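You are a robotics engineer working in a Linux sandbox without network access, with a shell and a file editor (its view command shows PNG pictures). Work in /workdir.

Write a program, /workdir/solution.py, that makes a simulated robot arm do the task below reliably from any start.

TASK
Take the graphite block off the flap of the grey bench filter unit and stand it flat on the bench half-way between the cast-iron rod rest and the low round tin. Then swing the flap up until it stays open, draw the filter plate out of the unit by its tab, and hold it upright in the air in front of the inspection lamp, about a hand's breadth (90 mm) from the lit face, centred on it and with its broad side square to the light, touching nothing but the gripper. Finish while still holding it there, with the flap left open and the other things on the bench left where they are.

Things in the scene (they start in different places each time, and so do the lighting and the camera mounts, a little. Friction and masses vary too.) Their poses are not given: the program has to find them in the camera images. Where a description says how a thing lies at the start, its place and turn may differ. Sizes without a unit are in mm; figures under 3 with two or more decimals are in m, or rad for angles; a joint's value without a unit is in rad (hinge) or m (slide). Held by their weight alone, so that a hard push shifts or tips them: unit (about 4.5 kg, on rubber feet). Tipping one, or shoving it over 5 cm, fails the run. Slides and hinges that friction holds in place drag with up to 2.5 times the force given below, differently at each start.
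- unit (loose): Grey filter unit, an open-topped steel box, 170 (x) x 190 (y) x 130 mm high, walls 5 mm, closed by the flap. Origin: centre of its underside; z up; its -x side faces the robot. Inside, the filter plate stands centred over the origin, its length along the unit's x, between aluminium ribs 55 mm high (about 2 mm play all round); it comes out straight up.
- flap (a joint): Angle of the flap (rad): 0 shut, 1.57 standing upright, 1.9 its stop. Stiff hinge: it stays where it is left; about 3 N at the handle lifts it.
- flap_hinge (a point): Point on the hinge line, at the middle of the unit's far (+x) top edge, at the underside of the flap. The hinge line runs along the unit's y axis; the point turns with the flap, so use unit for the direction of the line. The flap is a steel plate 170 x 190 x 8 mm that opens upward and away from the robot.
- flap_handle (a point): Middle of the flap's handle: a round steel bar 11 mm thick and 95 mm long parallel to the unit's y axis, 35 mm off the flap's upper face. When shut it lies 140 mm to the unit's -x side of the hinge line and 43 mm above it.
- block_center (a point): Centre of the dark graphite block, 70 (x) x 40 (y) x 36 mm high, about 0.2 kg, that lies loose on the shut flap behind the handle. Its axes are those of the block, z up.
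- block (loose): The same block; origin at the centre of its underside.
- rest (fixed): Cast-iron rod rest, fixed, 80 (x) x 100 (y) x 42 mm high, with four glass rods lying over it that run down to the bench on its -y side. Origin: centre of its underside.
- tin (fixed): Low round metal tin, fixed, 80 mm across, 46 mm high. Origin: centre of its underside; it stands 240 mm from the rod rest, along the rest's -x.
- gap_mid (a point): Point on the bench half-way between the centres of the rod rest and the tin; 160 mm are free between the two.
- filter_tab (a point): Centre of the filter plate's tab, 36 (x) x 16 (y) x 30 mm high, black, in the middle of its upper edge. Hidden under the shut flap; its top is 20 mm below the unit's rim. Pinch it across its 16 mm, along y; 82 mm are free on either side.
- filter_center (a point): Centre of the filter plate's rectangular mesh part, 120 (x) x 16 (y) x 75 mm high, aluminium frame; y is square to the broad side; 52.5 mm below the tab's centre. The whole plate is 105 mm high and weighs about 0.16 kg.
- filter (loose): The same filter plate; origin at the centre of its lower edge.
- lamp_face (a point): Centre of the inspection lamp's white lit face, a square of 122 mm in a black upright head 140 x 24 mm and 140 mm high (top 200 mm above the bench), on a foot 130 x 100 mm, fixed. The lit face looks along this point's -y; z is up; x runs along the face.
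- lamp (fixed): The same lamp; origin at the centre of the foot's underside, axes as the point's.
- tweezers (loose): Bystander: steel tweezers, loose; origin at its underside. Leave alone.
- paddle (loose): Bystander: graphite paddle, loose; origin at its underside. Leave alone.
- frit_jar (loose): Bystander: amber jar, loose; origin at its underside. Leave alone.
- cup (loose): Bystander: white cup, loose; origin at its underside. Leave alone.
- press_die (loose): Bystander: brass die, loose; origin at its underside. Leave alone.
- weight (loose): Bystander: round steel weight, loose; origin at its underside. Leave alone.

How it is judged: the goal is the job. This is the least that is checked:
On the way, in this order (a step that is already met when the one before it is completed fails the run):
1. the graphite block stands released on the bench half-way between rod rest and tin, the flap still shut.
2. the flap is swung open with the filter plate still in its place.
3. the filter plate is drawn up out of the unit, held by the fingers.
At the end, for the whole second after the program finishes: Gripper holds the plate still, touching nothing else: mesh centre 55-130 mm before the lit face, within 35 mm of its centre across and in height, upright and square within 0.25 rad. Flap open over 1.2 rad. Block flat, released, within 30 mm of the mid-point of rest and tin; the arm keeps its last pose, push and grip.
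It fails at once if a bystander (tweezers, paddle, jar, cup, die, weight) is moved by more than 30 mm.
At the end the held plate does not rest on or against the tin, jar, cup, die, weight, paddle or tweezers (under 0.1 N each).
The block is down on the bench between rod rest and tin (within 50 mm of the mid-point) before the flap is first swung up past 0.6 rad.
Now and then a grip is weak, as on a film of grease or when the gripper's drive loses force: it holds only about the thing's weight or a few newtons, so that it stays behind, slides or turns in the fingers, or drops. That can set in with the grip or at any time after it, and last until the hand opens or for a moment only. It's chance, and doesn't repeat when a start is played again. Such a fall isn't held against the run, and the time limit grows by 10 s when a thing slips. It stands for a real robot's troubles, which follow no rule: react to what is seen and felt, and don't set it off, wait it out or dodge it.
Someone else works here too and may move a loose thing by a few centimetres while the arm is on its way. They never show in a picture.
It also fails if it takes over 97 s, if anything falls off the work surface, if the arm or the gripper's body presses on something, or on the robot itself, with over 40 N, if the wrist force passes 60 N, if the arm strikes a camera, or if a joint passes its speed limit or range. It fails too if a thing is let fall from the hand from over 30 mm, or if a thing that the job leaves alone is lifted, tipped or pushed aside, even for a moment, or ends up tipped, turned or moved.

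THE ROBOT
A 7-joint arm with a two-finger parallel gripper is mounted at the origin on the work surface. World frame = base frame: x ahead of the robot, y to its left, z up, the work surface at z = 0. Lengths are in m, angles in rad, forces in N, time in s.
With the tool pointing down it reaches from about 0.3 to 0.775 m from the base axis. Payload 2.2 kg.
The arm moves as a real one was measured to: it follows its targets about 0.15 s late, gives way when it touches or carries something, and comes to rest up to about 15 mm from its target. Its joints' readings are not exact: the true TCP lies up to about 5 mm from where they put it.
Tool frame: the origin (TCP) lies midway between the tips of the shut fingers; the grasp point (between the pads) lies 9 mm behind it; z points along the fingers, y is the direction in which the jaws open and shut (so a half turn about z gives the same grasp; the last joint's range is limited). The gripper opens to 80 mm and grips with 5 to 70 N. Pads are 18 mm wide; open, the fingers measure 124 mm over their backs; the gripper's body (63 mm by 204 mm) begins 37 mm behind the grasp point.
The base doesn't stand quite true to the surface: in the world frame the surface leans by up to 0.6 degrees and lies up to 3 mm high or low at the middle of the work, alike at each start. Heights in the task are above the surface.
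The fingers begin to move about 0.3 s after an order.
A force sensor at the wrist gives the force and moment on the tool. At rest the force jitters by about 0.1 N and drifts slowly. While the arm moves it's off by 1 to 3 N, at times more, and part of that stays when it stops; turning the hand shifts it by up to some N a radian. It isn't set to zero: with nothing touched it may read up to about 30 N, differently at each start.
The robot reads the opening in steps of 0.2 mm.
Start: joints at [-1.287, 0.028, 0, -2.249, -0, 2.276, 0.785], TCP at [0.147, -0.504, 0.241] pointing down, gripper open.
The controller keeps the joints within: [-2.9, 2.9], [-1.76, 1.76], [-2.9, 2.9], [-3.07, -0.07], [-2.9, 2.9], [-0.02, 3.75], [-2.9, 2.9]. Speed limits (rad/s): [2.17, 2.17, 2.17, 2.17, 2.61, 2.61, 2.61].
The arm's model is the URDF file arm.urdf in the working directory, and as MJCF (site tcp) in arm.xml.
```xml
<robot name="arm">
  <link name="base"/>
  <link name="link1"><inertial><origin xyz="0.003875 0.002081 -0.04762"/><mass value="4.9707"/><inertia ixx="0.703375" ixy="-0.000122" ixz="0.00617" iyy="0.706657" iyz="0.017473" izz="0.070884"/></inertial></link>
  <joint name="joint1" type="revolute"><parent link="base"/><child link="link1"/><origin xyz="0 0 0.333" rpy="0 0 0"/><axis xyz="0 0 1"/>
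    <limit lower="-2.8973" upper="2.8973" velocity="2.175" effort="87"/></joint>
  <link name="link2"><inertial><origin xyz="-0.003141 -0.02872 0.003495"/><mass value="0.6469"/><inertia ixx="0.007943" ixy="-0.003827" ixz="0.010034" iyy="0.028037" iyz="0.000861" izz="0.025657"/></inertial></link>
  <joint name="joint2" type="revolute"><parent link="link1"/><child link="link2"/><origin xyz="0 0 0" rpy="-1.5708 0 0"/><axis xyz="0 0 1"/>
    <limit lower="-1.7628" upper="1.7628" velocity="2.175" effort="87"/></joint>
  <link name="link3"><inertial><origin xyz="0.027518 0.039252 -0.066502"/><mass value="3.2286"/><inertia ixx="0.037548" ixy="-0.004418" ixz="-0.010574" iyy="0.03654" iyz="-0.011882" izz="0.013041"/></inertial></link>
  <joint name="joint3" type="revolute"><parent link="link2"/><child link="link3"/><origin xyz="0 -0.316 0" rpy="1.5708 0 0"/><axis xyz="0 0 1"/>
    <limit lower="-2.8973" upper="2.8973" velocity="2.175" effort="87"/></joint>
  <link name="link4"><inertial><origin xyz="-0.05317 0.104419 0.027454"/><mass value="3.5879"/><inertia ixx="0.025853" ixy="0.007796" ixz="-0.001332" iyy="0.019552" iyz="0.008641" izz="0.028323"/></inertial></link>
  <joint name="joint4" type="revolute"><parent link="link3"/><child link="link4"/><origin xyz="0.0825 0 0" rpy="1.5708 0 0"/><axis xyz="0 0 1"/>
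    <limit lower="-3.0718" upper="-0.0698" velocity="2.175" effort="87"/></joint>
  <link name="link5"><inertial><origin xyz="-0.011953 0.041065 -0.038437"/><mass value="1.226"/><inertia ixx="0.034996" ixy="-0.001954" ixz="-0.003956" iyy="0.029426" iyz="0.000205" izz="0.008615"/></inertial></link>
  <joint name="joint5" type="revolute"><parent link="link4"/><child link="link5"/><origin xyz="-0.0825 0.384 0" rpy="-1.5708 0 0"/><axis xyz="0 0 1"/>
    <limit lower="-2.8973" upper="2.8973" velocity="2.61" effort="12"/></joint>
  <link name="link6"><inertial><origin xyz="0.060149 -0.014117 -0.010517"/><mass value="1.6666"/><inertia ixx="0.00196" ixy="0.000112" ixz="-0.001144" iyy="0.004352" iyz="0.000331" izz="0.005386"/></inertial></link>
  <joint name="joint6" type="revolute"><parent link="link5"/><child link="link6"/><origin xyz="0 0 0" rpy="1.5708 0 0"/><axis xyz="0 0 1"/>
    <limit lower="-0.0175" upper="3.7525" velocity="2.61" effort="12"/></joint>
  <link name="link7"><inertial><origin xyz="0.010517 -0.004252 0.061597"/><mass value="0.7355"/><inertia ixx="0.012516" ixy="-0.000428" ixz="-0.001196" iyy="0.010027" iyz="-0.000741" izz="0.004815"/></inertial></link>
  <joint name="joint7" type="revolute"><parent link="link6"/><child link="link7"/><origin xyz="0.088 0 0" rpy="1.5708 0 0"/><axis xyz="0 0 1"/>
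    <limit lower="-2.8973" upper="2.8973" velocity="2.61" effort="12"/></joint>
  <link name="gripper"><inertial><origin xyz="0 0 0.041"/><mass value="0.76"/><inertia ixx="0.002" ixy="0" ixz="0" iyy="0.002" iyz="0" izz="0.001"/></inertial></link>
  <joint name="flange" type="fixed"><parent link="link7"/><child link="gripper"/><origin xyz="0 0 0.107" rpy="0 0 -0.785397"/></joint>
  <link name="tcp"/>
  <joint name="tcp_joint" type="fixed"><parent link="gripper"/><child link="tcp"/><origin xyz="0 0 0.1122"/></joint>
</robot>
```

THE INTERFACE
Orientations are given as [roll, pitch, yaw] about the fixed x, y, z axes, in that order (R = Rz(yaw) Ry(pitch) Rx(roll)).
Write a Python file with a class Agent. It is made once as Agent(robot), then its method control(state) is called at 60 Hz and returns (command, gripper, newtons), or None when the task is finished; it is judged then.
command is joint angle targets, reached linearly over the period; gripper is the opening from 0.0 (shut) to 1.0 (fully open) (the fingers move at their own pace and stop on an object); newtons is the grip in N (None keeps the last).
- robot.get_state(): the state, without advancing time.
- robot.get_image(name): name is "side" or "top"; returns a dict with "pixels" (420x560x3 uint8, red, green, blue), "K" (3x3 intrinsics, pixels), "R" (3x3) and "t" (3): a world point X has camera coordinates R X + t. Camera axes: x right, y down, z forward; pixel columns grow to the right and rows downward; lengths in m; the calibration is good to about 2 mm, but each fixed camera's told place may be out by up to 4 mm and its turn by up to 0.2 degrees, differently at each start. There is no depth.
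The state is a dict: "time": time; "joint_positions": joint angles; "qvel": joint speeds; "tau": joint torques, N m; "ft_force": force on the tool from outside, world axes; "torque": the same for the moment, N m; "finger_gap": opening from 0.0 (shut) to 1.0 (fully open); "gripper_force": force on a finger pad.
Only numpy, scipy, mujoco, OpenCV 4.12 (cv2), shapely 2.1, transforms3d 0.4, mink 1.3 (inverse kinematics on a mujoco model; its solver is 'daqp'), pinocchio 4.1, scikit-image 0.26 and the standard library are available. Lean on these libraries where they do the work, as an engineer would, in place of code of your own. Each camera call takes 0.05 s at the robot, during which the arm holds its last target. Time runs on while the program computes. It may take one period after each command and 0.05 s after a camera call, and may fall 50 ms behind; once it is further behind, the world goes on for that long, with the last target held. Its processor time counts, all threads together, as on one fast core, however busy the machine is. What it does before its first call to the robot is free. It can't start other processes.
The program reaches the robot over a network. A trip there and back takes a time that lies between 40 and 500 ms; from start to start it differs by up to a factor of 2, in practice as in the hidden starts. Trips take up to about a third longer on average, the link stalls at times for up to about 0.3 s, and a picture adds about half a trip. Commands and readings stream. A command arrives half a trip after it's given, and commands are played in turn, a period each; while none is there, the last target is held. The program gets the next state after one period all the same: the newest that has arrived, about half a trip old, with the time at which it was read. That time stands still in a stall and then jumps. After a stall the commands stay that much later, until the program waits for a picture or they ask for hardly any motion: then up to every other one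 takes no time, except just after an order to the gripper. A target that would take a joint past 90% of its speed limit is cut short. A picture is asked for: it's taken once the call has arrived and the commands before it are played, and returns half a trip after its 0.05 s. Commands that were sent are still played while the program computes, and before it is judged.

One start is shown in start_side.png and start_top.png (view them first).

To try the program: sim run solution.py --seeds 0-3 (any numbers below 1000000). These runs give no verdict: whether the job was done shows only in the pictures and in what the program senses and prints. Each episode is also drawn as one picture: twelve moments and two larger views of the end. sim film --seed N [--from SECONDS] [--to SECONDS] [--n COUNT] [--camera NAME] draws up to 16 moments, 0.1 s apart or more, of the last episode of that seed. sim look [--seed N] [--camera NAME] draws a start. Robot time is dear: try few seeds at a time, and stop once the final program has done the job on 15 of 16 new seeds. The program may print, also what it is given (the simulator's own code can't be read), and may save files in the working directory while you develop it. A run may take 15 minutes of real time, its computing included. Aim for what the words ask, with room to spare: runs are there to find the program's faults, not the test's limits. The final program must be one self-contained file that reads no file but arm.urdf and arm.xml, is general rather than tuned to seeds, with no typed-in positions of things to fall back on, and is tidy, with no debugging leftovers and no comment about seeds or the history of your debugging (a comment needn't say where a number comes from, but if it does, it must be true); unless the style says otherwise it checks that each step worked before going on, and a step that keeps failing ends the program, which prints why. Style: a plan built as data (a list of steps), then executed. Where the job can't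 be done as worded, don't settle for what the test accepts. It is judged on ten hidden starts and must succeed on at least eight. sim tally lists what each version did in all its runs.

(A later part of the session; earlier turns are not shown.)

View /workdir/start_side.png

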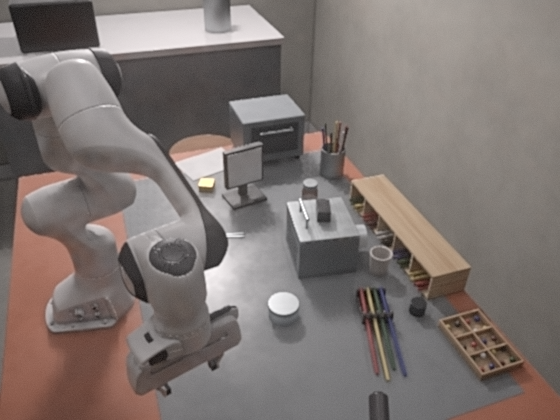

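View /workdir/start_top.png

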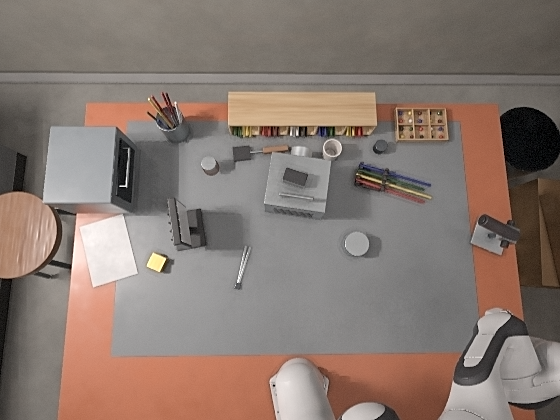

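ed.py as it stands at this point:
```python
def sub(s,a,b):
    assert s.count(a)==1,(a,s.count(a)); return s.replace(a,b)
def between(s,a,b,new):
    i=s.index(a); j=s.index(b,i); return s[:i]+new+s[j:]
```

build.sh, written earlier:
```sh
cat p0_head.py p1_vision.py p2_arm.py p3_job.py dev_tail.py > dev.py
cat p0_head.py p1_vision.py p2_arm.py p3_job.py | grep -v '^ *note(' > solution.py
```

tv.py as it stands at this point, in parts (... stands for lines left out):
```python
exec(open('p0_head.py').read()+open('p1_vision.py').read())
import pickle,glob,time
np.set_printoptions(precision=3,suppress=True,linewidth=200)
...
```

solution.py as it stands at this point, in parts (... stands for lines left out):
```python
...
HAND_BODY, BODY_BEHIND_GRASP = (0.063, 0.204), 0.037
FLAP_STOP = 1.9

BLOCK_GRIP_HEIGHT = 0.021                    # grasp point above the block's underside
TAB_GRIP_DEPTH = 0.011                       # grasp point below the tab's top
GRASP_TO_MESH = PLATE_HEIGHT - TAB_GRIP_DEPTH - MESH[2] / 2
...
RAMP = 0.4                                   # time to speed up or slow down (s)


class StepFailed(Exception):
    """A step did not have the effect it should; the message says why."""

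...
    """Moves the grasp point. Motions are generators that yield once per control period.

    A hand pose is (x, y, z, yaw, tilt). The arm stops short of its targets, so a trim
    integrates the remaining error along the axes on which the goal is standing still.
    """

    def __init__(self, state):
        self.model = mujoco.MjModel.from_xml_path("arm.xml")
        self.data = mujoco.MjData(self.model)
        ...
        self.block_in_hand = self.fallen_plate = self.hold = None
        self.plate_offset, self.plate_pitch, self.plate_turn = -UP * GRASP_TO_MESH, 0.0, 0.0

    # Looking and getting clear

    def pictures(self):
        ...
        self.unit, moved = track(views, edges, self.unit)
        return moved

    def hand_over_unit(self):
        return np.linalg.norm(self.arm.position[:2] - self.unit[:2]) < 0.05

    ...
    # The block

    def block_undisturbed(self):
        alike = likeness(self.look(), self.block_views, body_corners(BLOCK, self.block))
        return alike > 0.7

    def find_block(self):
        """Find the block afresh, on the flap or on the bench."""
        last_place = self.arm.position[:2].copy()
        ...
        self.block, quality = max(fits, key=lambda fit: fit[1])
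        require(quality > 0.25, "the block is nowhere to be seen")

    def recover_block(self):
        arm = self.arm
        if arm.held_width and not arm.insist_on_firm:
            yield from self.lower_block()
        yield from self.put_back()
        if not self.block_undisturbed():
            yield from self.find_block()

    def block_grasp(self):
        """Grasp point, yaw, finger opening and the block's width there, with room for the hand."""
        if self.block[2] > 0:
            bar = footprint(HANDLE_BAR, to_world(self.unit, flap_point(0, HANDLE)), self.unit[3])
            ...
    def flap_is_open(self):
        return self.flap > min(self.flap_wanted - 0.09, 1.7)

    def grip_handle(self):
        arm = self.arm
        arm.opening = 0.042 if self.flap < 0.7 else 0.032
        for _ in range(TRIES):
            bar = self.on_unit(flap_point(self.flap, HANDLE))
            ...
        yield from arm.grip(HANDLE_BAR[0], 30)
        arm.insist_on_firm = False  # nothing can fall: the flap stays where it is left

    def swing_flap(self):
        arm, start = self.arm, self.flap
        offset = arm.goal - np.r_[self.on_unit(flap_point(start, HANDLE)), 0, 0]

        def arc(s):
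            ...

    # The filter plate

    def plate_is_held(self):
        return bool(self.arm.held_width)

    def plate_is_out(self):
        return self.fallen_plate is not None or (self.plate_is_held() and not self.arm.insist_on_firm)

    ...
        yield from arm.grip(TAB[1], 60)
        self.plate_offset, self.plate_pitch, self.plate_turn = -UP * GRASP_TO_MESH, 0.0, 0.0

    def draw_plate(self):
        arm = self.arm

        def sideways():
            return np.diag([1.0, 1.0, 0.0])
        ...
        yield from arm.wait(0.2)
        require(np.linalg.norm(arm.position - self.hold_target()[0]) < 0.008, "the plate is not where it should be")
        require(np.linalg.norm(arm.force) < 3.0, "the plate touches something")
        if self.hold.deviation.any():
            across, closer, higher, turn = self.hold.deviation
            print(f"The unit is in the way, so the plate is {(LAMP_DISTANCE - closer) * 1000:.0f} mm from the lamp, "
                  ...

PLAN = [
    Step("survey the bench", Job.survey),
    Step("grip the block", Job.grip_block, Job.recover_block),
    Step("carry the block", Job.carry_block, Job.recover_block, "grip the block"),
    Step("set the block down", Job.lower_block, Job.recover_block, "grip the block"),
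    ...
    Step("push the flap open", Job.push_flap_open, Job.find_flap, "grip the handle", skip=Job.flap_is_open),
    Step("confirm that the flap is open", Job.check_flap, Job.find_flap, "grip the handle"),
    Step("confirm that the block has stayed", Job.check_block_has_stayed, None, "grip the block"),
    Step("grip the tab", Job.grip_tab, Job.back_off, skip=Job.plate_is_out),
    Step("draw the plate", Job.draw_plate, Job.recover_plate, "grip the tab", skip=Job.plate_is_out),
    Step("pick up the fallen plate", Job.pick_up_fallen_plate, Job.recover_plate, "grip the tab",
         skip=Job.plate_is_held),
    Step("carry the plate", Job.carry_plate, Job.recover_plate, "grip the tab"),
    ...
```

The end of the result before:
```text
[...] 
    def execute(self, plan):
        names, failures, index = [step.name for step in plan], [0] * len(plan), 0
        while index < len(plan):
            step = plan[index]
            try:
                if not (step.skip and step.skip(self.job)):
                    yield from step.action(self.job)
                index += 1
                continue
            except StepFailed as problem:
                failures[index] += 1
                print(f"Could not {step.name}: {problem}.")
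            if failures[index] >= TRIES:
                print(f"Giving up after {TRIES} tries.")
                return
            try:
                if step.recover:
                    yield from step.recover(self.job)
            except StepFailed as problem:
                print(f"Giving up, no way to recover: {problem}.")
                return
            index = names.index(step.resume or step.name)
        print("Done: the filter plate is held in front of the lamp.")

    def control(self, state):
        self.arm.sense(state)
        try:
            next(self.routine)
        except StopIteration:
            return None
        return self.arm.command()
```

```bash
cd /workdir; python - <<'E'
from ed import *
s=open('p3_job.py').read()
s=sub(s,'''    def recover_block(self):
        arm = self.arm
        if arm.held_width and not arm.insist_on_firm:
            yield from self.lower_block()
        yield from self.put_back()
''','''    def recover_block(self):
        """Keep a block that is on its way and still held; else let go, and see where it is."""
        arm = self.arm
        if arm.held_width and not arm.insist_on_firm:
            yield from arm.move_to_height(arm.goal[2] + 0.03, speed=0.1, force_limit=35)
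            yield from arm.settle(0.005)
            arm.tare()
            return
        yield from self.put_back()
''')
s=sub(s,'''    def plate_is_held(self):
        return bool(self.arm.held_width)

''','')
s=s.replace("plate_is_held","is_holding")
s=sub(s,'''    def hand_over_unit''','''    def is_holding(self):
        return bool(self.arm.held_width)

    def hand_over_unit''')
s=sub(s,"Job.grip_block, Job.recover_block)","Job.grip_block, Job.recover_block, skip=Job.is_holding)")
s=sub(s,'''"grip the tab",
         skip=Job.is_holding)''','''"grip the tab", skip=Job.is_holding)''')
s=sub(s,"if self.hold.deviation.any():","if np.any(np.abs(self.hold.deviation) > LEEWAY / 5):")
s=sub(s,'''        alike = likeness(self.look(), self.block_views, body_corners(BLOCK, self.block))
        note("alike", alike)
        return alike > 0.7
''','''        return likeness(self.look(), self.block_views, body_corners(BLOCK, self.block)) > 0.7
''')
s=sub(s,'''    def grip_handle(self):
''','''    def grip_handle(self):
        """The first time, the fingertips touch the flap on the way, to correct the arm's height readings."""
''')
s=sub(s,'''    def swing_flap(self):
''','''    def swing_flap(self):
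        """Lead the handle along its arc, yielding to forces across the arc, and let go."""
''')
s=sub(s,'''    def draw_plate(self):
''','''    def draw_plate(self):
        """Centre the hand on the tab by force, then lift, yielding sideways while between the ribs."""
''')
s=sub(s,"# Looking and getting clear","# Looking and getting clear")
open('p3_job.py','w').write(s)
s=open('p2_arm.py').read()
s=sub(s,'''standing still.
    """''','''standing still.
    After a grip, insist_on_firm makes a loss of pad force a failure; the job clears it
    once the thing can no longer simply be put back.
    """''')
open('p2_arm.py','w').write(s)
s=open('p0_head.py').read()
s=s[:s.index("BLOCK_GRIP_HEIGHT =")]+'''# Choices.
BLOCK_GRIP_HEIGHT = 0.021               # grasp point above the block's underside
TAB_GRIP_DEPTH = 0.011                  # grasp point below the tab's top
GRASP_TO_MESH = PLATE_HEIGHT - TAB_GRIP_DEPTH - MESH[2] / 2
HANDLE_SWING = 1.25                     # further up, the flap's edge would near the hand
PUSHABLE = 1.0                          # from here the flap can be pushed open from inside
FLAP_WIDE, FLAP_UPRIGHT = 1.84, 1.61    # the two angles at which the flap may be left
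CRUISE_HEIGHT = 0.245                   # the fingers pass over the shut unit and the lamp
OVER_FLAP_HEIGHT = 0.335                # the fingers pass over the open flap
PLATE_CARRY_HEIGHT = UNIT[2] + 0.035 + PLATE_HEIGHT - TAB_GRIP_DEPTH
GENTLE = 7.0                            # force that stops a move close to things (N)
RAMP = 0.4                              # time to speed up or slow down (s)
TRIES = 4
# The room wanted round plate and hand at the lamp, and how far the plate may be
# moved to get it: sideways, in distance, in height, in yaw.
ROOM = 0.013
LEEWAY = np.array([0.024, 0.028, 0.02, 0.16])


'''+s[s.index("class StepFailed"):]
open('p0_head.py','w').write(s)
E
sh build.sh; sed -n '1,/^# -* arm/p' solution.py; sed -n '/def recover_block/,/def swing_flap/p' solution.py; grep -n "note\|dev" solution.py | grep -v deviation; awk 'length>120' solution.py
```

```text
"""Clear the filter unit's flap, open it, and hold the filter plate up to the lamp.

Things are found by matching wireframe models to the edges in both cameras. The job
itself is the list PLAN at the end of the file, which Agent executes step by step.
"""
from collections import deque, namedtuple
from itertools import product

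import cv2
import mink
import mujoco
import numpy as np
from scipy.optimize import minimize
from scipy.spatial.transform import Rotation
from shapely import affinity
from shapely.geometry import LineString, Point, box

cv2.setNumThreads(1)

DT = 1 / 60
UP = np.array([0.0, 0.0, 1.0])

# Sizes from the task description (m).
UNIT = np.array([0.170, 0.190, 0.130])
FLAP_THICKNESS = 0.008
FLAP_TOP = UNIT[2] + FLAP_THICKNESS
HINGE = np.array([UNIT[0] / 2, 0.0, UNIT[2]])
HANDLE = np.array([-0.140, 0.0, 0.043])      # from the hinge, flap shut
HANDLE_BAR = np.array([0.011, 0.095, 0.011])
BLOCK = np.array([0.070, 0.040, 0.036])
REST = np.array([0.080, 0.100, 0.042])
TIN_RADIUS, TIN_HEIGHT, TIN_TO_REST = 0.040, 0.046, 0.240
MESH = np.array([0.120, 0.016, 0.075])
TAB = np.array([0.036, 0.016, 0.030])
TAB_TOP = UNIT[2] - 0.020
PLATE_HEIGHT = MESH[2] + TAB[2]
LAMP_HEAD = np.array([0.140, 0.024, 0.140])
LAMP_FACE, LAMP_FACE_HEIGHT, LAMP_DISTANCE = 0.122, 0.130, 0.090
MAX_OPENING = 0.080
PAD_BEHIND_TCP = 0.009
HAND_BODY, BODY_BEHIND_GRASP = (0.063, 0.204), 0.037
FLAP_STOP = 1.9

# Choices.
BLOCK_GRIP_HEIGHT = 0.021               # grasp point above the block's underside
TAB_GRIP_DEPTH = 0.011                  # grasp point below the tab's top
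GRASP_TO_MESH = PLATE_HEIGHT - TAB_GRIP_DEPTH - MESH[2] / 2
HANDLE_SWING = 1.25                     # further up, the flap's edge would near the hand
PUSHABLE = 1.0                          # from here the flap can be pushed open from inside
FLAP_WIDE, FLAP_UPRIGHT = 1.84, 1.61    # the two angles at which the flap may be left
CRUISE_HEIGHT = 0.245                   # the fingers pass over the shut unit and the lamp
OVER_FLAP_HEIGHT = 0.335                # the fingers pass over the open flap
PLATE_CARRY_HEIGHT = UNIT[2] + 0.035 + PLATE_HEIGHT - TAB_GRIP_DEPTH
GENTLE = 7.0                            # force that stops a move close to things (N)
RAMP = 0.4                              # time to speed up or slow down (s)
TRIES = 4
# The room wanted round plate and hand at the lamp, and how far the plate may be
# moved to get it: sideways, in distance, in height, in yaw.
ROOM = 0.013
LEEWAY = np.array([0.024, 0.028, 0.02, 0.16])


class StepFailed(Exception):
    """A step did not have the effect it should; the message says why."""


def rot_z(angle):
    return Rotation.from_euler("z", angle).as_matrix()


def rot_y(angle):
    return Rotation.from_euler("y", angle).as_matrix()


def wrap(angle, period=2 * np.pi):
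    return (angle + period / 2) % period - period / 2


def to_world(pose, point):
    """A point given in the frame of an upright thing with pose (x, y, z, yaw)."""
    return pose[:3] + rot_z(pose[3]) @ point


# ------------------------------------------------------------------ wireframes

# An edge runs from a to b and is seen if one of its two faces (normals) is. Where it
# outlines its body, shade says if the side of `inside` is darker (-1), lighter (1) or either (0).
Edge = namedtuple("Edge", "a b normal1 normal2 inside shade")
SQUARE = ((-1, -1), (1, -1), (1, 1), (-1, 1))


def box_edges(size, centre, shade=0):
    half, centre, axes, edges = np.asarray(size) / 2, np.asarray(centre, float), np.eye(3), []
    for k in range(3):
        i, j = (k + 1) % 3, (k + 2) % 3
        for si, sj in product((-1, 1), repeat=2):
            n1, n2, along = si * axes[i], sj * axes[j], half[k] * axes[k]
            mid = centre + half[i] * n1 + half[j] * n2
            if half[k] > 0.009:
                edges.append(Edge(mid - along, mid + along, n1, n2, centre, shade))
    return edges


def outline_edges(corners, normal, shade=0):
    """The outline of a flat patch that is seen from one side only."""
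    corners = np.asarray(corners)
    return [Edge(a, b, normal, 0 * normal, corners.mean(0), shade)
            for a, b in zip(corners, np.roll(corners, 1, 0))]


def transformed(edges, turn, shift):
    return [Edge(turn @ e.a + shift, turn @ e.b + shift, turn @ e.normal1, turn @ e.normal2,
                 turn @ e.inside + shift, e.shade) for e in edges]


def flap_point(angle, offset):
    """Unit-frame place of the flap's point that lies at `offset` from the hinge when shut."""
    return HINGE + rot_y(angle) @ offset


def flap_edges(angle):
    plate = box_edges([*UNIT[:2], FLAP_THICKNESS], [-UNIT[0] / 2, 0, FLAP_THICKNESS / 2])
    return transformed(plate, rot_y(angle), HINGE)


def shut_unit_edges():
    return (box_edges([*UNIT[:2], FLAP_TOP], UP * FLAP_TOP / 2)
            + box_edges(HANDLE_BAR * [0.8, 1, 0.8], flap_point(0, HANDLE)))


def open_unit_edges(angle):
    return box_edges(UNIT, UP * UNIT[2] / 2) + flap_edges(angle)


def block_edges(size=BLOCK):
    return box_edges(size, UP * size[2] / 2, shade=-1)


def rest_edges():
    return box_edges(REST * [1, 1, 0.6], UP * REST[2] * 0.3, shade=-1)


def tin_edges():
    angles = np.linspace(0, 2 * np.pi, 14, endpoint=False)
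    radius = TIN_RADIUS * 1.01
    return outline_edges([[radius * np.cos(a), radius * np.sin(a), TIN_HEIGHT] for a in angles], UP)


def lamp_edges():
    """The lamp's head, with the origin on the bench below the centre of the lit face."""
    centre, h = UP * LAMP_FACE_HEIGHT, LAMP_FACE / 2
    face = [centre + [sx * h, 0, sz * h] for sx, sz in SQUARE]
    head = box_edges(LAMP_HEAD, centre + [0, LAMP_HEAD[1] / 2 + 0.001, 0], shade=-1)
    return head + 2 * outline_edges(face, np.array([0.0, -1.0, 0.0]), shade=1)


def plate_edges(turn=np.eye(3)):
    """The filter plate's mesh part, with the origin at its centre."""
    edges = box_edges(MESH, np.zeros(3))
    for side in (-1, 1):
        corners = [(MESH / 2 - [0.007, 0, 0.007]) * [sx, side, sz] for sx, sz in SQUARE]
        edges += 2 * outline_edges(corners, np.array([0.0, side, 0.0]), shade=-1)
    return transformed(edges, turn, np.zeros(3))


def standing_plate_edges():
    mesh = transformed(plate_edges(), np.eye(3), UP * MESH[2] / 2)
    return mesh + box_edges(TAB, UP * (MESH[2] + TAB[2] / 2), shade=-1)


def lying_plate_edges():
    on_its_face = Rotation.from_euler("x", np.pi / 2).as_matrix()
    return transformed(plate_edges(), on_its_face, UP * MESH[1] / 2)


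# ---------------------------------------------------------------------- vision

class View:
    """One camera picture, reduced to edge strength fields that don't depend on the lighting."""

    def __init__(self, image, shift=(0.0, 0.0)):
        K = image["K"].copy()
        K[:2, 2] += shift
        self.P = K @ np.c_[image["R"], image["t"]]
        self.origin = -image["R"].T @ image["t"]
        self.pixels = image["pixels"]
        self.level = np.log(self.pixels.astype(np.float32).mean(2) + 12)
        self.fields = {"coarse": self._field(1.3, 0.02), "fine": self._field(0.7, 0.05)}
        self.free = np.ones(self.level.shape, np.float32)

    def _field(self, blur, knee):
        smooth = cv2.GaussianBlur(self.level, (0, 0), blur)
        gx, gy = (cv2.Sobel(smooth, cv2.CV_32F, *d, scale=1 / 8) for d in ((1, 0), (0, 1)))
        return np.dstack([gx, gy]) / (np.hypot(gx, gy) + knee)[..., None]

    def project(self, points):
        h = points @ self.P[:, :3].T + self.P[:, 3]
        return h[..., :2] / h[..., 2:]

    def hide(self, corners):
        """Leave out the part of the picture that the convex hull of these points covers."""
        hull = cv2.convexHull(np.round(self.project(corners)).astype(np.int32))
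        for layer in (self.free, *self.fields.values()):
            cv2.fillConvexPoly(layer, hull, 0)

    def colourfulness(self, points):
        u, v = self.project(points).astype(np.float32).T
        colours = cv2.remap(self.pixels, u[None], v[None], cv2.INTER_LINEAR)[0].astype(float)
        return np.mean(np.ptp(colours, axis=1) / (colours.max(1) + 10))

    def match(self, edges, poses, scale):
        """Edge support and edge length (pixels; hidden parts count little) per pose (x, y, z, yaw)."""
        a, b, n1, n2, inside, shade = (np.array(column, np.float32) for column in zip(*edges))
        poses = poses.astype(np.float32)
        cos, sin = np.cos(poses[:, 3]), np.sin(poses[:, 3])
        frames = np.zeros((len(poses), 4, 4), np.float32)
        frames[:, 0, 0], frames[:, 0, 1], frames[:, 1, 0], frames[:, 1, 1] = cos, -sin, sin, cos
        frames[:, 2, 2] = frames[:, 3, 3] = 1
        frames[:, :3, 3] = poses[:, :3]
        cameras = (self.P.astype(np.float32) @ frames).reshape(-1, 4)

        def pixel(points):
            h = (cameras[:, :3] @ points.T + cameras[:, 3:]).reshape(len(poses), 3, -1)
            return h[:, 0] / h[:, 2], h[:, 1] / h[:, 2]

        eye = np.einsum("nji,nj->ni", frames[:, :3, :3], self.origin.astype(np.float32) - poses[:, :3])
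        front1, front2 = (eye @ n.T > (a * n).sum(1) for n in (n1, n2))
        outline = front1 != front2
        (ua, va), (ub, vb), (ui, vi) = pixel(a), pixel(b), pixel(inside)
        du, dv = ub - ua, vb - va
        length = np.hypot(du, dv) + 1e-6
        inward = np.sign((ui - ua) * -dv + (vi - va) * du) / length
        count = 4 if scale == "coarse" else 14
        gradient, free = 0, 0
        for s in (np.arange(count, dtype=np.float32) + 0.5) / count:
            u, v = ua + s * du, va + s * dv
            gradient = gradient + cv2.remap(self.fields[scale], u, v, cv2.INTER_LINEAR)
            free = free + cv2.remap(self.free, u, v, cv2.INTER_NEAREST)
        across = (gradient[..., 1] * du - gradient[..., 0] * dv) * inward
        support = np.where(outline & (shade != 0), shade * across, np.abs(across))
        weight = length / count * np.where(outline, 1.0, 0.5 * (front1 & front2) * (shade == 0))
        return (support * weight).sum(1), ((0.85 * free + 0.15 * count) * weight).sum(1)


def score(views, edges, poses, scale="fine"):
    """Mean edge support (at most 1) per pose; a pose that is mostly out of sight scores low."""
    poses, parts = np.atleast_2d(poses), []
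    for i in range(0, len(poses), 4096):
        support, length = np.sum([v.match(edges, poses[i:i + 4096], scale) for v in views], 0)
        parts.append(support / (length + 15))
    return np.concatenate(parts)


def pose_grid(xs, ys, z, yaws):
    return np.stack(np.meshgrid(xs, ys, [z], yaws, indexing="ij"), -1).reshape(-1, 4)


def span(reach, step):
    count = int(round(reach / step))
    return np.arange(-count, count + 1) * step


def refine(views, edges, pose, turn_step):
    """Climb to the best fit near `pose`; returns it with its score."""
    for reach, step in ((4, 1.0), (2, 0.5), (2, 0.2)):
        shifts = span(reach, 1) * 0.002 * step
        poses = pose + pose_grid(shifts, shifts, 0, np.unique(span(reach, 1) * turn_step * step))
        scores = score(views, edges, poses)
        pose = poses[scores.argmax()]
    return pose, scores.max()


def candidates(views, edges, poses, count):
    """The best distinct ones among many coarsely spaced poses."""
    scores = score(views, edges, poses, "coarse")
    order = np.argsort(-scores)[:60 * count]
    poses, chosen = poses[order], []
    while len(poses) and len(chosen) < count:
        chosen.append(poses[0])
        apart = np.linalg.norm(poses[:, :2] - poses[0, :2], axis=1) > 0.011
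        poses = poses[apart | (np.abs(wrap(poses[:, 3] - poses[0, 3], np.pi)) > 0.16)]
    return chosen


def best_fit(views, edges, poses, turn_step, count):
    fits = [refine(views, edges, pose, turn_step) for pose in candidates(views, edges, poses, count)]
    return max(fits, key=lambda fit: fit[1])


def bench_grid(yaws, step):
    """Poses all over the part of the bench in front of the robot that the arm can work on."""
    poses = pose_grid(np.arange(0.2, 0.8, step), np.arange(-0.6, 0.6, step), 0, yaws)
    reach = np.linalg.norm(poses[:, :2], axis=1)
    return poses[(reach > 0.3) & (reach < 0.8)]


def box_corners(size, centre, turn=np.eye(3)):
    return centre + (np.array(list(product((-0.5, 0.5), repeat=3))) * size) @ turn.T


def body_corners(size, pose):
    return box_corners(size, pose[:3] + UP * size[2] / 2, rot_z(pose[3]))


def find_unit(views):
    """The shut unit's pose as each camera has it, fitted separately, and the mean score."""
    edges, found = shut_unit_edges(), []
    for pose in candidates(views, edges, bench_grid(span(0.7, 0.07), 0.007), 12):
        from_top, top_score = refine(views[:1], edges, pose, 0.015)
        from_side, side_score = refine(views[1:], edges, from_top, 0.005)
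        found.append((from_top, from_side, (top_score + side_score) / 2))
    return max(found, key=lambda fit: fit[2])


def register(views, from_top, from_side):
    """Pixel shifts that make both cameras agree on the unit; the nearer top camera counts more."""
    agreed = from_top + np.array([0.35, 0.2, 0, 0]) * (from_side - from_top)
    lid = UP * FLAP_TOP
    return agreed, [view.project(own[:3] + lid) - view.project(agreed[:3] + lid)
                    for view, own in zip(views, (from_top, from_side))]


def find_lamp(views):
    return best_fit(views, lamp_edges(), bench_grid(span(0.75, 0.125), 0.008), 0.025, 8)


def find_tin_and_rest(views):
    """The best round lid that has the rest, with its coloured rods, at the known distance."""
    pairs, yaws = [], span(np.pi, 0.015)
    ring = np.c_[TIN_TO_REST * np.cos(yaws), TIN_TO_REST * np.sin(yaws), 0 * yaws, yaws]
    for pose in candidates(views, tin_edges(), bench_grid([0], 0.004), 12):
        tin, tin_score = refine(views, tin_edges(), pose, 0)
        rest, rest_score = best_fit(views, rest_edges(), tin + ring, 0.01, 1)
        rods = pose_grid(span(0.03, 0.003), [-0.07, -0.10, -0.13], 0.02, [0])[:, :3]
        has_rods = views[0].colourfulness(rest[:3] + rods @ rot_z(rest[3]).T) > 0.1
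        pairs.append((tin, rest, np.sqrt(abs(tin_score * rest_score)) * (1.0 if has_rods else 0.6)))
    return max(pairs, key=lambda pair: pair[2])


def flap_grid(unit):
    poses = pose_grid(span(UNIT[0] / 2, 0.005), span(UNIT[1] / 2, 0.005), FLAP_TOP, span(1.5, 0.15))
    poses[:, :3] = poses[:, :3] @ rot_z(unit[3]).T + unit[:3]
    return poses


def find_newcomer(views, earlier, edges, poses, turn_step):
    """The best fit that is not explained by what the earlier views show in the same place."""
    def gain(pose, scale):
        return score(views, edges, pose, scale) - 0.7 * np.maximum(score(earlier, edges, pose, scale), 0)

    likely = poses[np.argsort(-score(views, edges, poses, "coarse"))[:4000]]
    likely = likely[np.argsort(-gain(likely, "coarse"))[:150]]
    fits = [refine(views, edges, pose, turn_step)[0] for pose in candidates(views, edges, likely, 4)]
    gains = gain(np.array(fits), "fine")
    return fits[gains.argmax()], gains.max()


def track(views, edges, pose):
    """A big thing's pose, and whether it has been moved from `pose`."""
    around = pose + pose_grid(span(0.06, 0.005), span(0.06, 0.005), 0, span(0.24, 0.06))
    best, quality = best_fit(views, edges, around, 0.012, 3)
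    moved = quality > score(views, edges, pose)[0] + 0.12 and np.linalg.norm((best - pose)[:2]) > 0.010
    return (best if moved else pose), moved


def find_flap_angle(views, shut_views, unit):
    """The flap's angle, from edges of handle and plate that were not there while it was shut."""
    bar = box_corners(HANDLE_BAR, to_world(unit, flap_point(0, HANDLE)), rot_z(unit[3]))
    if likeness(views, shut_views, bar) > 0.75:
        return 0.0

    def evidence(angle):
        edges = [e for e in flap_edges(angle) if (e.a[2] + e.b[2]) / 2 > FLAP_TOP + 0.03]
        edges += 2 * transformed(box_edges(HANDLE_BAR * [0.8, 1, 0.8], HANDLE), rot_y(angle), HINGE)
        total = 0.0
        for view, shut in zip(views, shut_views):
            support, length = view.match(edges, unit[None], "fine")
            total += support[0] - length[0] * (0.15 + 0.6 * score([shut], edges, unit)[0])
        return total

    return max(np.arange(0, FLAP_STOP + 0.01, 0.02), key=evidence)


def likeness(views, earlier, corners):
    """Correlation between now and earlier of the edges in and around a body, as far as it is in sight."""
    now, then = [], []
    for view, old in zip(views, earlier):
        patch = np.zeros(view.free.shape, np.uint8)
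        cv2.fillConvexPoly(patch, cv2.convexHull(np.round(view.project(corners)).astype(np.int32)), 1)
        patch = (cv2.dilate(patch, np.ones((5, 5))) * view.free * old.free) > 0
        now.append(view.fields["fine"][patch].ravel())
        then.append(old.fields["fine"][patch].ravel())
    now, then = np.concatenate(now), np.concatenate(then)
    return now @ then / (np.linalg.norm(now) * np.linalg.norm(then) + 1e-6)


def find_held_plate(view, grasp, yaw, tilt):
    """The mesh centre's offset from the grasp point and the plate's pitch, relative to the hand."""
    slides = np.array([[x, 0, z] for x in span(0.02, 0.002) for z in np.arange(-0.02, 0.011, 0.002)])
    fits = []
    for pitch in span(0.6, 0.04):
        offsets = (slides - UP * GRASP_TO_MESH) @ rot_y(pitch).T
        centres = grasp + offsets @ (rot_z(yaw) @ rot_y(tilt)).T
        scores = score([view], plate_edges(rot_y(pitch + tilt)), np.c_[centres, np.full(len(centres), yaw)])
        scores -= 2.0 * np.linalg.norm(slides, axis=1) + 0.1 * abs(pitch)
        fits.append((offsets[scores.argmax()], pitch, scores.max()))
    return max(fits, key=lambda fit: fit[2])


# ------------------------------------------------------------------------- arm
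    def recover_block(self):
        """Keep a block that is on its way and still held; else let go, and see where it is."""
        arm = self.arm
        if arm.held_width and not arm.insist_on_firm:
            yield from arm.move_to_height(arm.goal[2] + 0.03, speed=0.1, force_limit=35)
            yield from arm.settle(0.005)
            arm.tare()
            return
        yield from self.put_back()
        if not self.block_undisturbed():
            yield from self.find_block()

    def block_grasp(self):
        """Grasp point, yaw, finger opening and the block's width there, with room for the hand."""
        if self.block[2] > 0:
            bar = footprint(HANDLE_BAR, to_world(self.unit, flap_point(0, HANDLE)), self.unit[3])
            low, tall = bar, footprint(LAMP_HEAD, self.lamp, self.lamp[3])
        else:
            low, tall = self.low_things(), self.tall_things()
        options = [(along, 0.0, opening, BLOCK[1], 0.15 * (0.076 - opening) + 0.3 * abs(along))
                   for along, opening in product(span(0.016, 0.008), (0.076, 0.066, 0.058, 0.052))]
        options.append((0.0, np.pi / 2, MAX_OPENING, BLOCK[0], 0.012))

        def merit(option):
            along, turn, opening, _, cost = option
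            centre, yaw = to_world(self.block, [along, 0, 0]), self.block[3] + turn
            fingers = footprint([0.022, opening + 0.040], centre, yaw)
            room = min(clearance(fingers, low), clearance(footprint(HAND_BODY, centre, yaw), tall))
            return min(room, 0.008) - cost

        along, turn, opening, width, _ = max(options, key=merit)
        point = to_world(self.block, [along, 0, BLOCK_GRIP_HEIGHT + self.height_error])
        return point, self.arm.nearest_yaw(self.block[3] + turn, point), opening, width

    def grip_block(self):
        arm = self.arm
        point, yaw, arm.opening, width = self.block_grasp()
        yield from self.fly_over(point, yaw)
        if point[2] < FLAP_TOP:
            yield from arm.move_to_height(point[2] + 0.085, speed=0.2, force_limit=10)
        yield from arm.settle(0.003)
        require(self.block_undisturbed(), "the block has been moved")
        arm.tare()
        yield from arm.move_to_height(point[2], speed=0.08, force_limit=GENTLE)
        yield from arm.settle(0.003, 0.8)
        yield from arm.grip(width, 45, slack=0.006)
        self.block_in_hand = np.r_[rot_z(-yaw) @ (self.block[:3] - point), self.block[3] - yaw]
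        require(abs(arm.gap - BLOCK[2]) > 0.0018, "the block lies on its side")

    def set_down_yaw(self):
        """The hand's yaw over the gap that keeps its body clear of the unit, then of tin and rest."""
        tall, low = self.tall_things(), self.low_things()

        def merit(yaw):
            body = footprint(HAND_BODY, self.gap_mid, yaw)
            return (3 * min(clearance(body, tall), 0.03) + min(clearance(body, low), 0.02)
                    - 0.003 * abs(yaw - self.arm.goal[3]))

        return max((self.arm.nearest_yaw(yaw, self.gap_mid) for yaw in span(1.55, 0.05)), key=merit)

    def carry_block(self):
        arm = self.arm
        arm.trimming = True
        yaw = self.set_down_yaw()
        target = self.gap_mid - rot_z(yaw) @ self.block_in_hand[:3]
        sweep = LineString([arm.goal[:2], target[:2]]).buffer(0.11)
        obstacle_top = flap_point(0, HANDLE)[2] if sweep.intersects(self.tall_things()) else 0.055
        height = obstacle_top + 0.022 + BLOCK_GRIP_HEIGHT
        yield from arm.move_to_height(arm.goal[2] + 0.045, speed=0.12)
        arm.insist_on_firm = False
        if height > arm.goal[2] + 0.015:
            yield from arm.move_to_height(height, speed=0.2)
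        yield from arm.move(np.r_[target[:2], height], yaw, speed=0.2)
        yield from arm.settle(0.008, 0.5)

    def lower_block(self):
        """Lower the block until something carries it, and only then let go."""
        arm = self.arm
        arm.tare()
        yield from arm.move_to_height(BLOCK_GRIP_HEIGHT + 0.026, speed=0.17, force_limit=10)
        yield from arm.settle(0.004, 0.8)
        touch = yield from arm.feel_down(BLOCK_GRIP_HEIGHT - 0.016)
        yield from arm.open(min(arm.gap + 0.026, MAX_OPENING))
        yield from arm.move_to_height(CRUISE_HEIGHT)

    def check_block(self):
        yield from self.arm.settle(0.01)
        self.block_views = views = self.look()
        expected = np.r_[self.gap_mid, self.arm.goal[3] + self.block_in_hand[3]]
        around = expected + pose_grid(span(0.05, 0.005), span(0.05, 0.005), 0, span(0.15, 0.15))
        self.block, quality = best_fit(views, block_edges(), around, 0.025, 3)
        if quality < 0.3 or not self.block_in_gap():
            yield from self.find_block()
        require(self.block_in_gap(), "the block is not half-way between the rod rest and the tin")

    def block_in_gap(self):
        return np.linalg.norm(self.block[:3] - self.gap_mid) < 0.016

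    # The flap

    def find_flap(self):
        yield from self.back_off()
        views = self.look()
        self.unit_moved(views)
        self.flap = find_flap_angle(views, self.first_views, self.unit)
        if self.flap < 0.05:
            self.flap = 0.0

    def flap_is_up(self):
        return self.flap >= PUSHABLE

    def flap_is_open(self):
        return self.flap > min(self.flap_wanted - 0.09, 1.7)

    def grip_handle(self):
        """The first time, the fingertips touch the flap on the way, to correct the arm's height readings."""
        arm = self.arm
        arm.opening = 0.042 if self.flap < 0.7 else 0.032
        for _ in range(TRIES):
            bar = self.on_unit(flap_point(self.flap, HANDLE))
            yield from arm.move(bar + UP * 0.06, arm.nearest_yaw(self.unit[3] + np.pi / 2, bar))
            yield from arm.settle(0.002)
            if not self.unit_moved(self.look()):
                break
        arm.tare()
        if self.flap == 0 and not self.height_known:
            yield from arm.move_to_height(bar[2] - 0.010, speed=0.08, force_limit=GENTLE)
            yield from arm.settle(0.004, 0.6)
            touch = yield from arm.feel_down(FLAP_TOP + PAD_BEHIND_TCP - 0.012)
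            require(touch is not None, "the fingertips did not find the flap")
            self.height_error, self.height_known = touch - FLAP_TOP - PAD_BEHIND_TCP, True
            yield from arm.move(self.on_unit(flap_point(0, HANDLE)) - UP * 0.003, speed=0.1)
        else:
            yield from arm.move(bar - UP * 0.003, speed=0.06, force_limit=GENTLE)
        yield from arm.settle(0.002, 1.0)
        arm.tare()
        yield from arm.grip(HANDLE_BAR[0], 30)
        arm.insist_on_firm = False  # nothing can fall: the flap stays where it is left

    def swing_flap(self):
```

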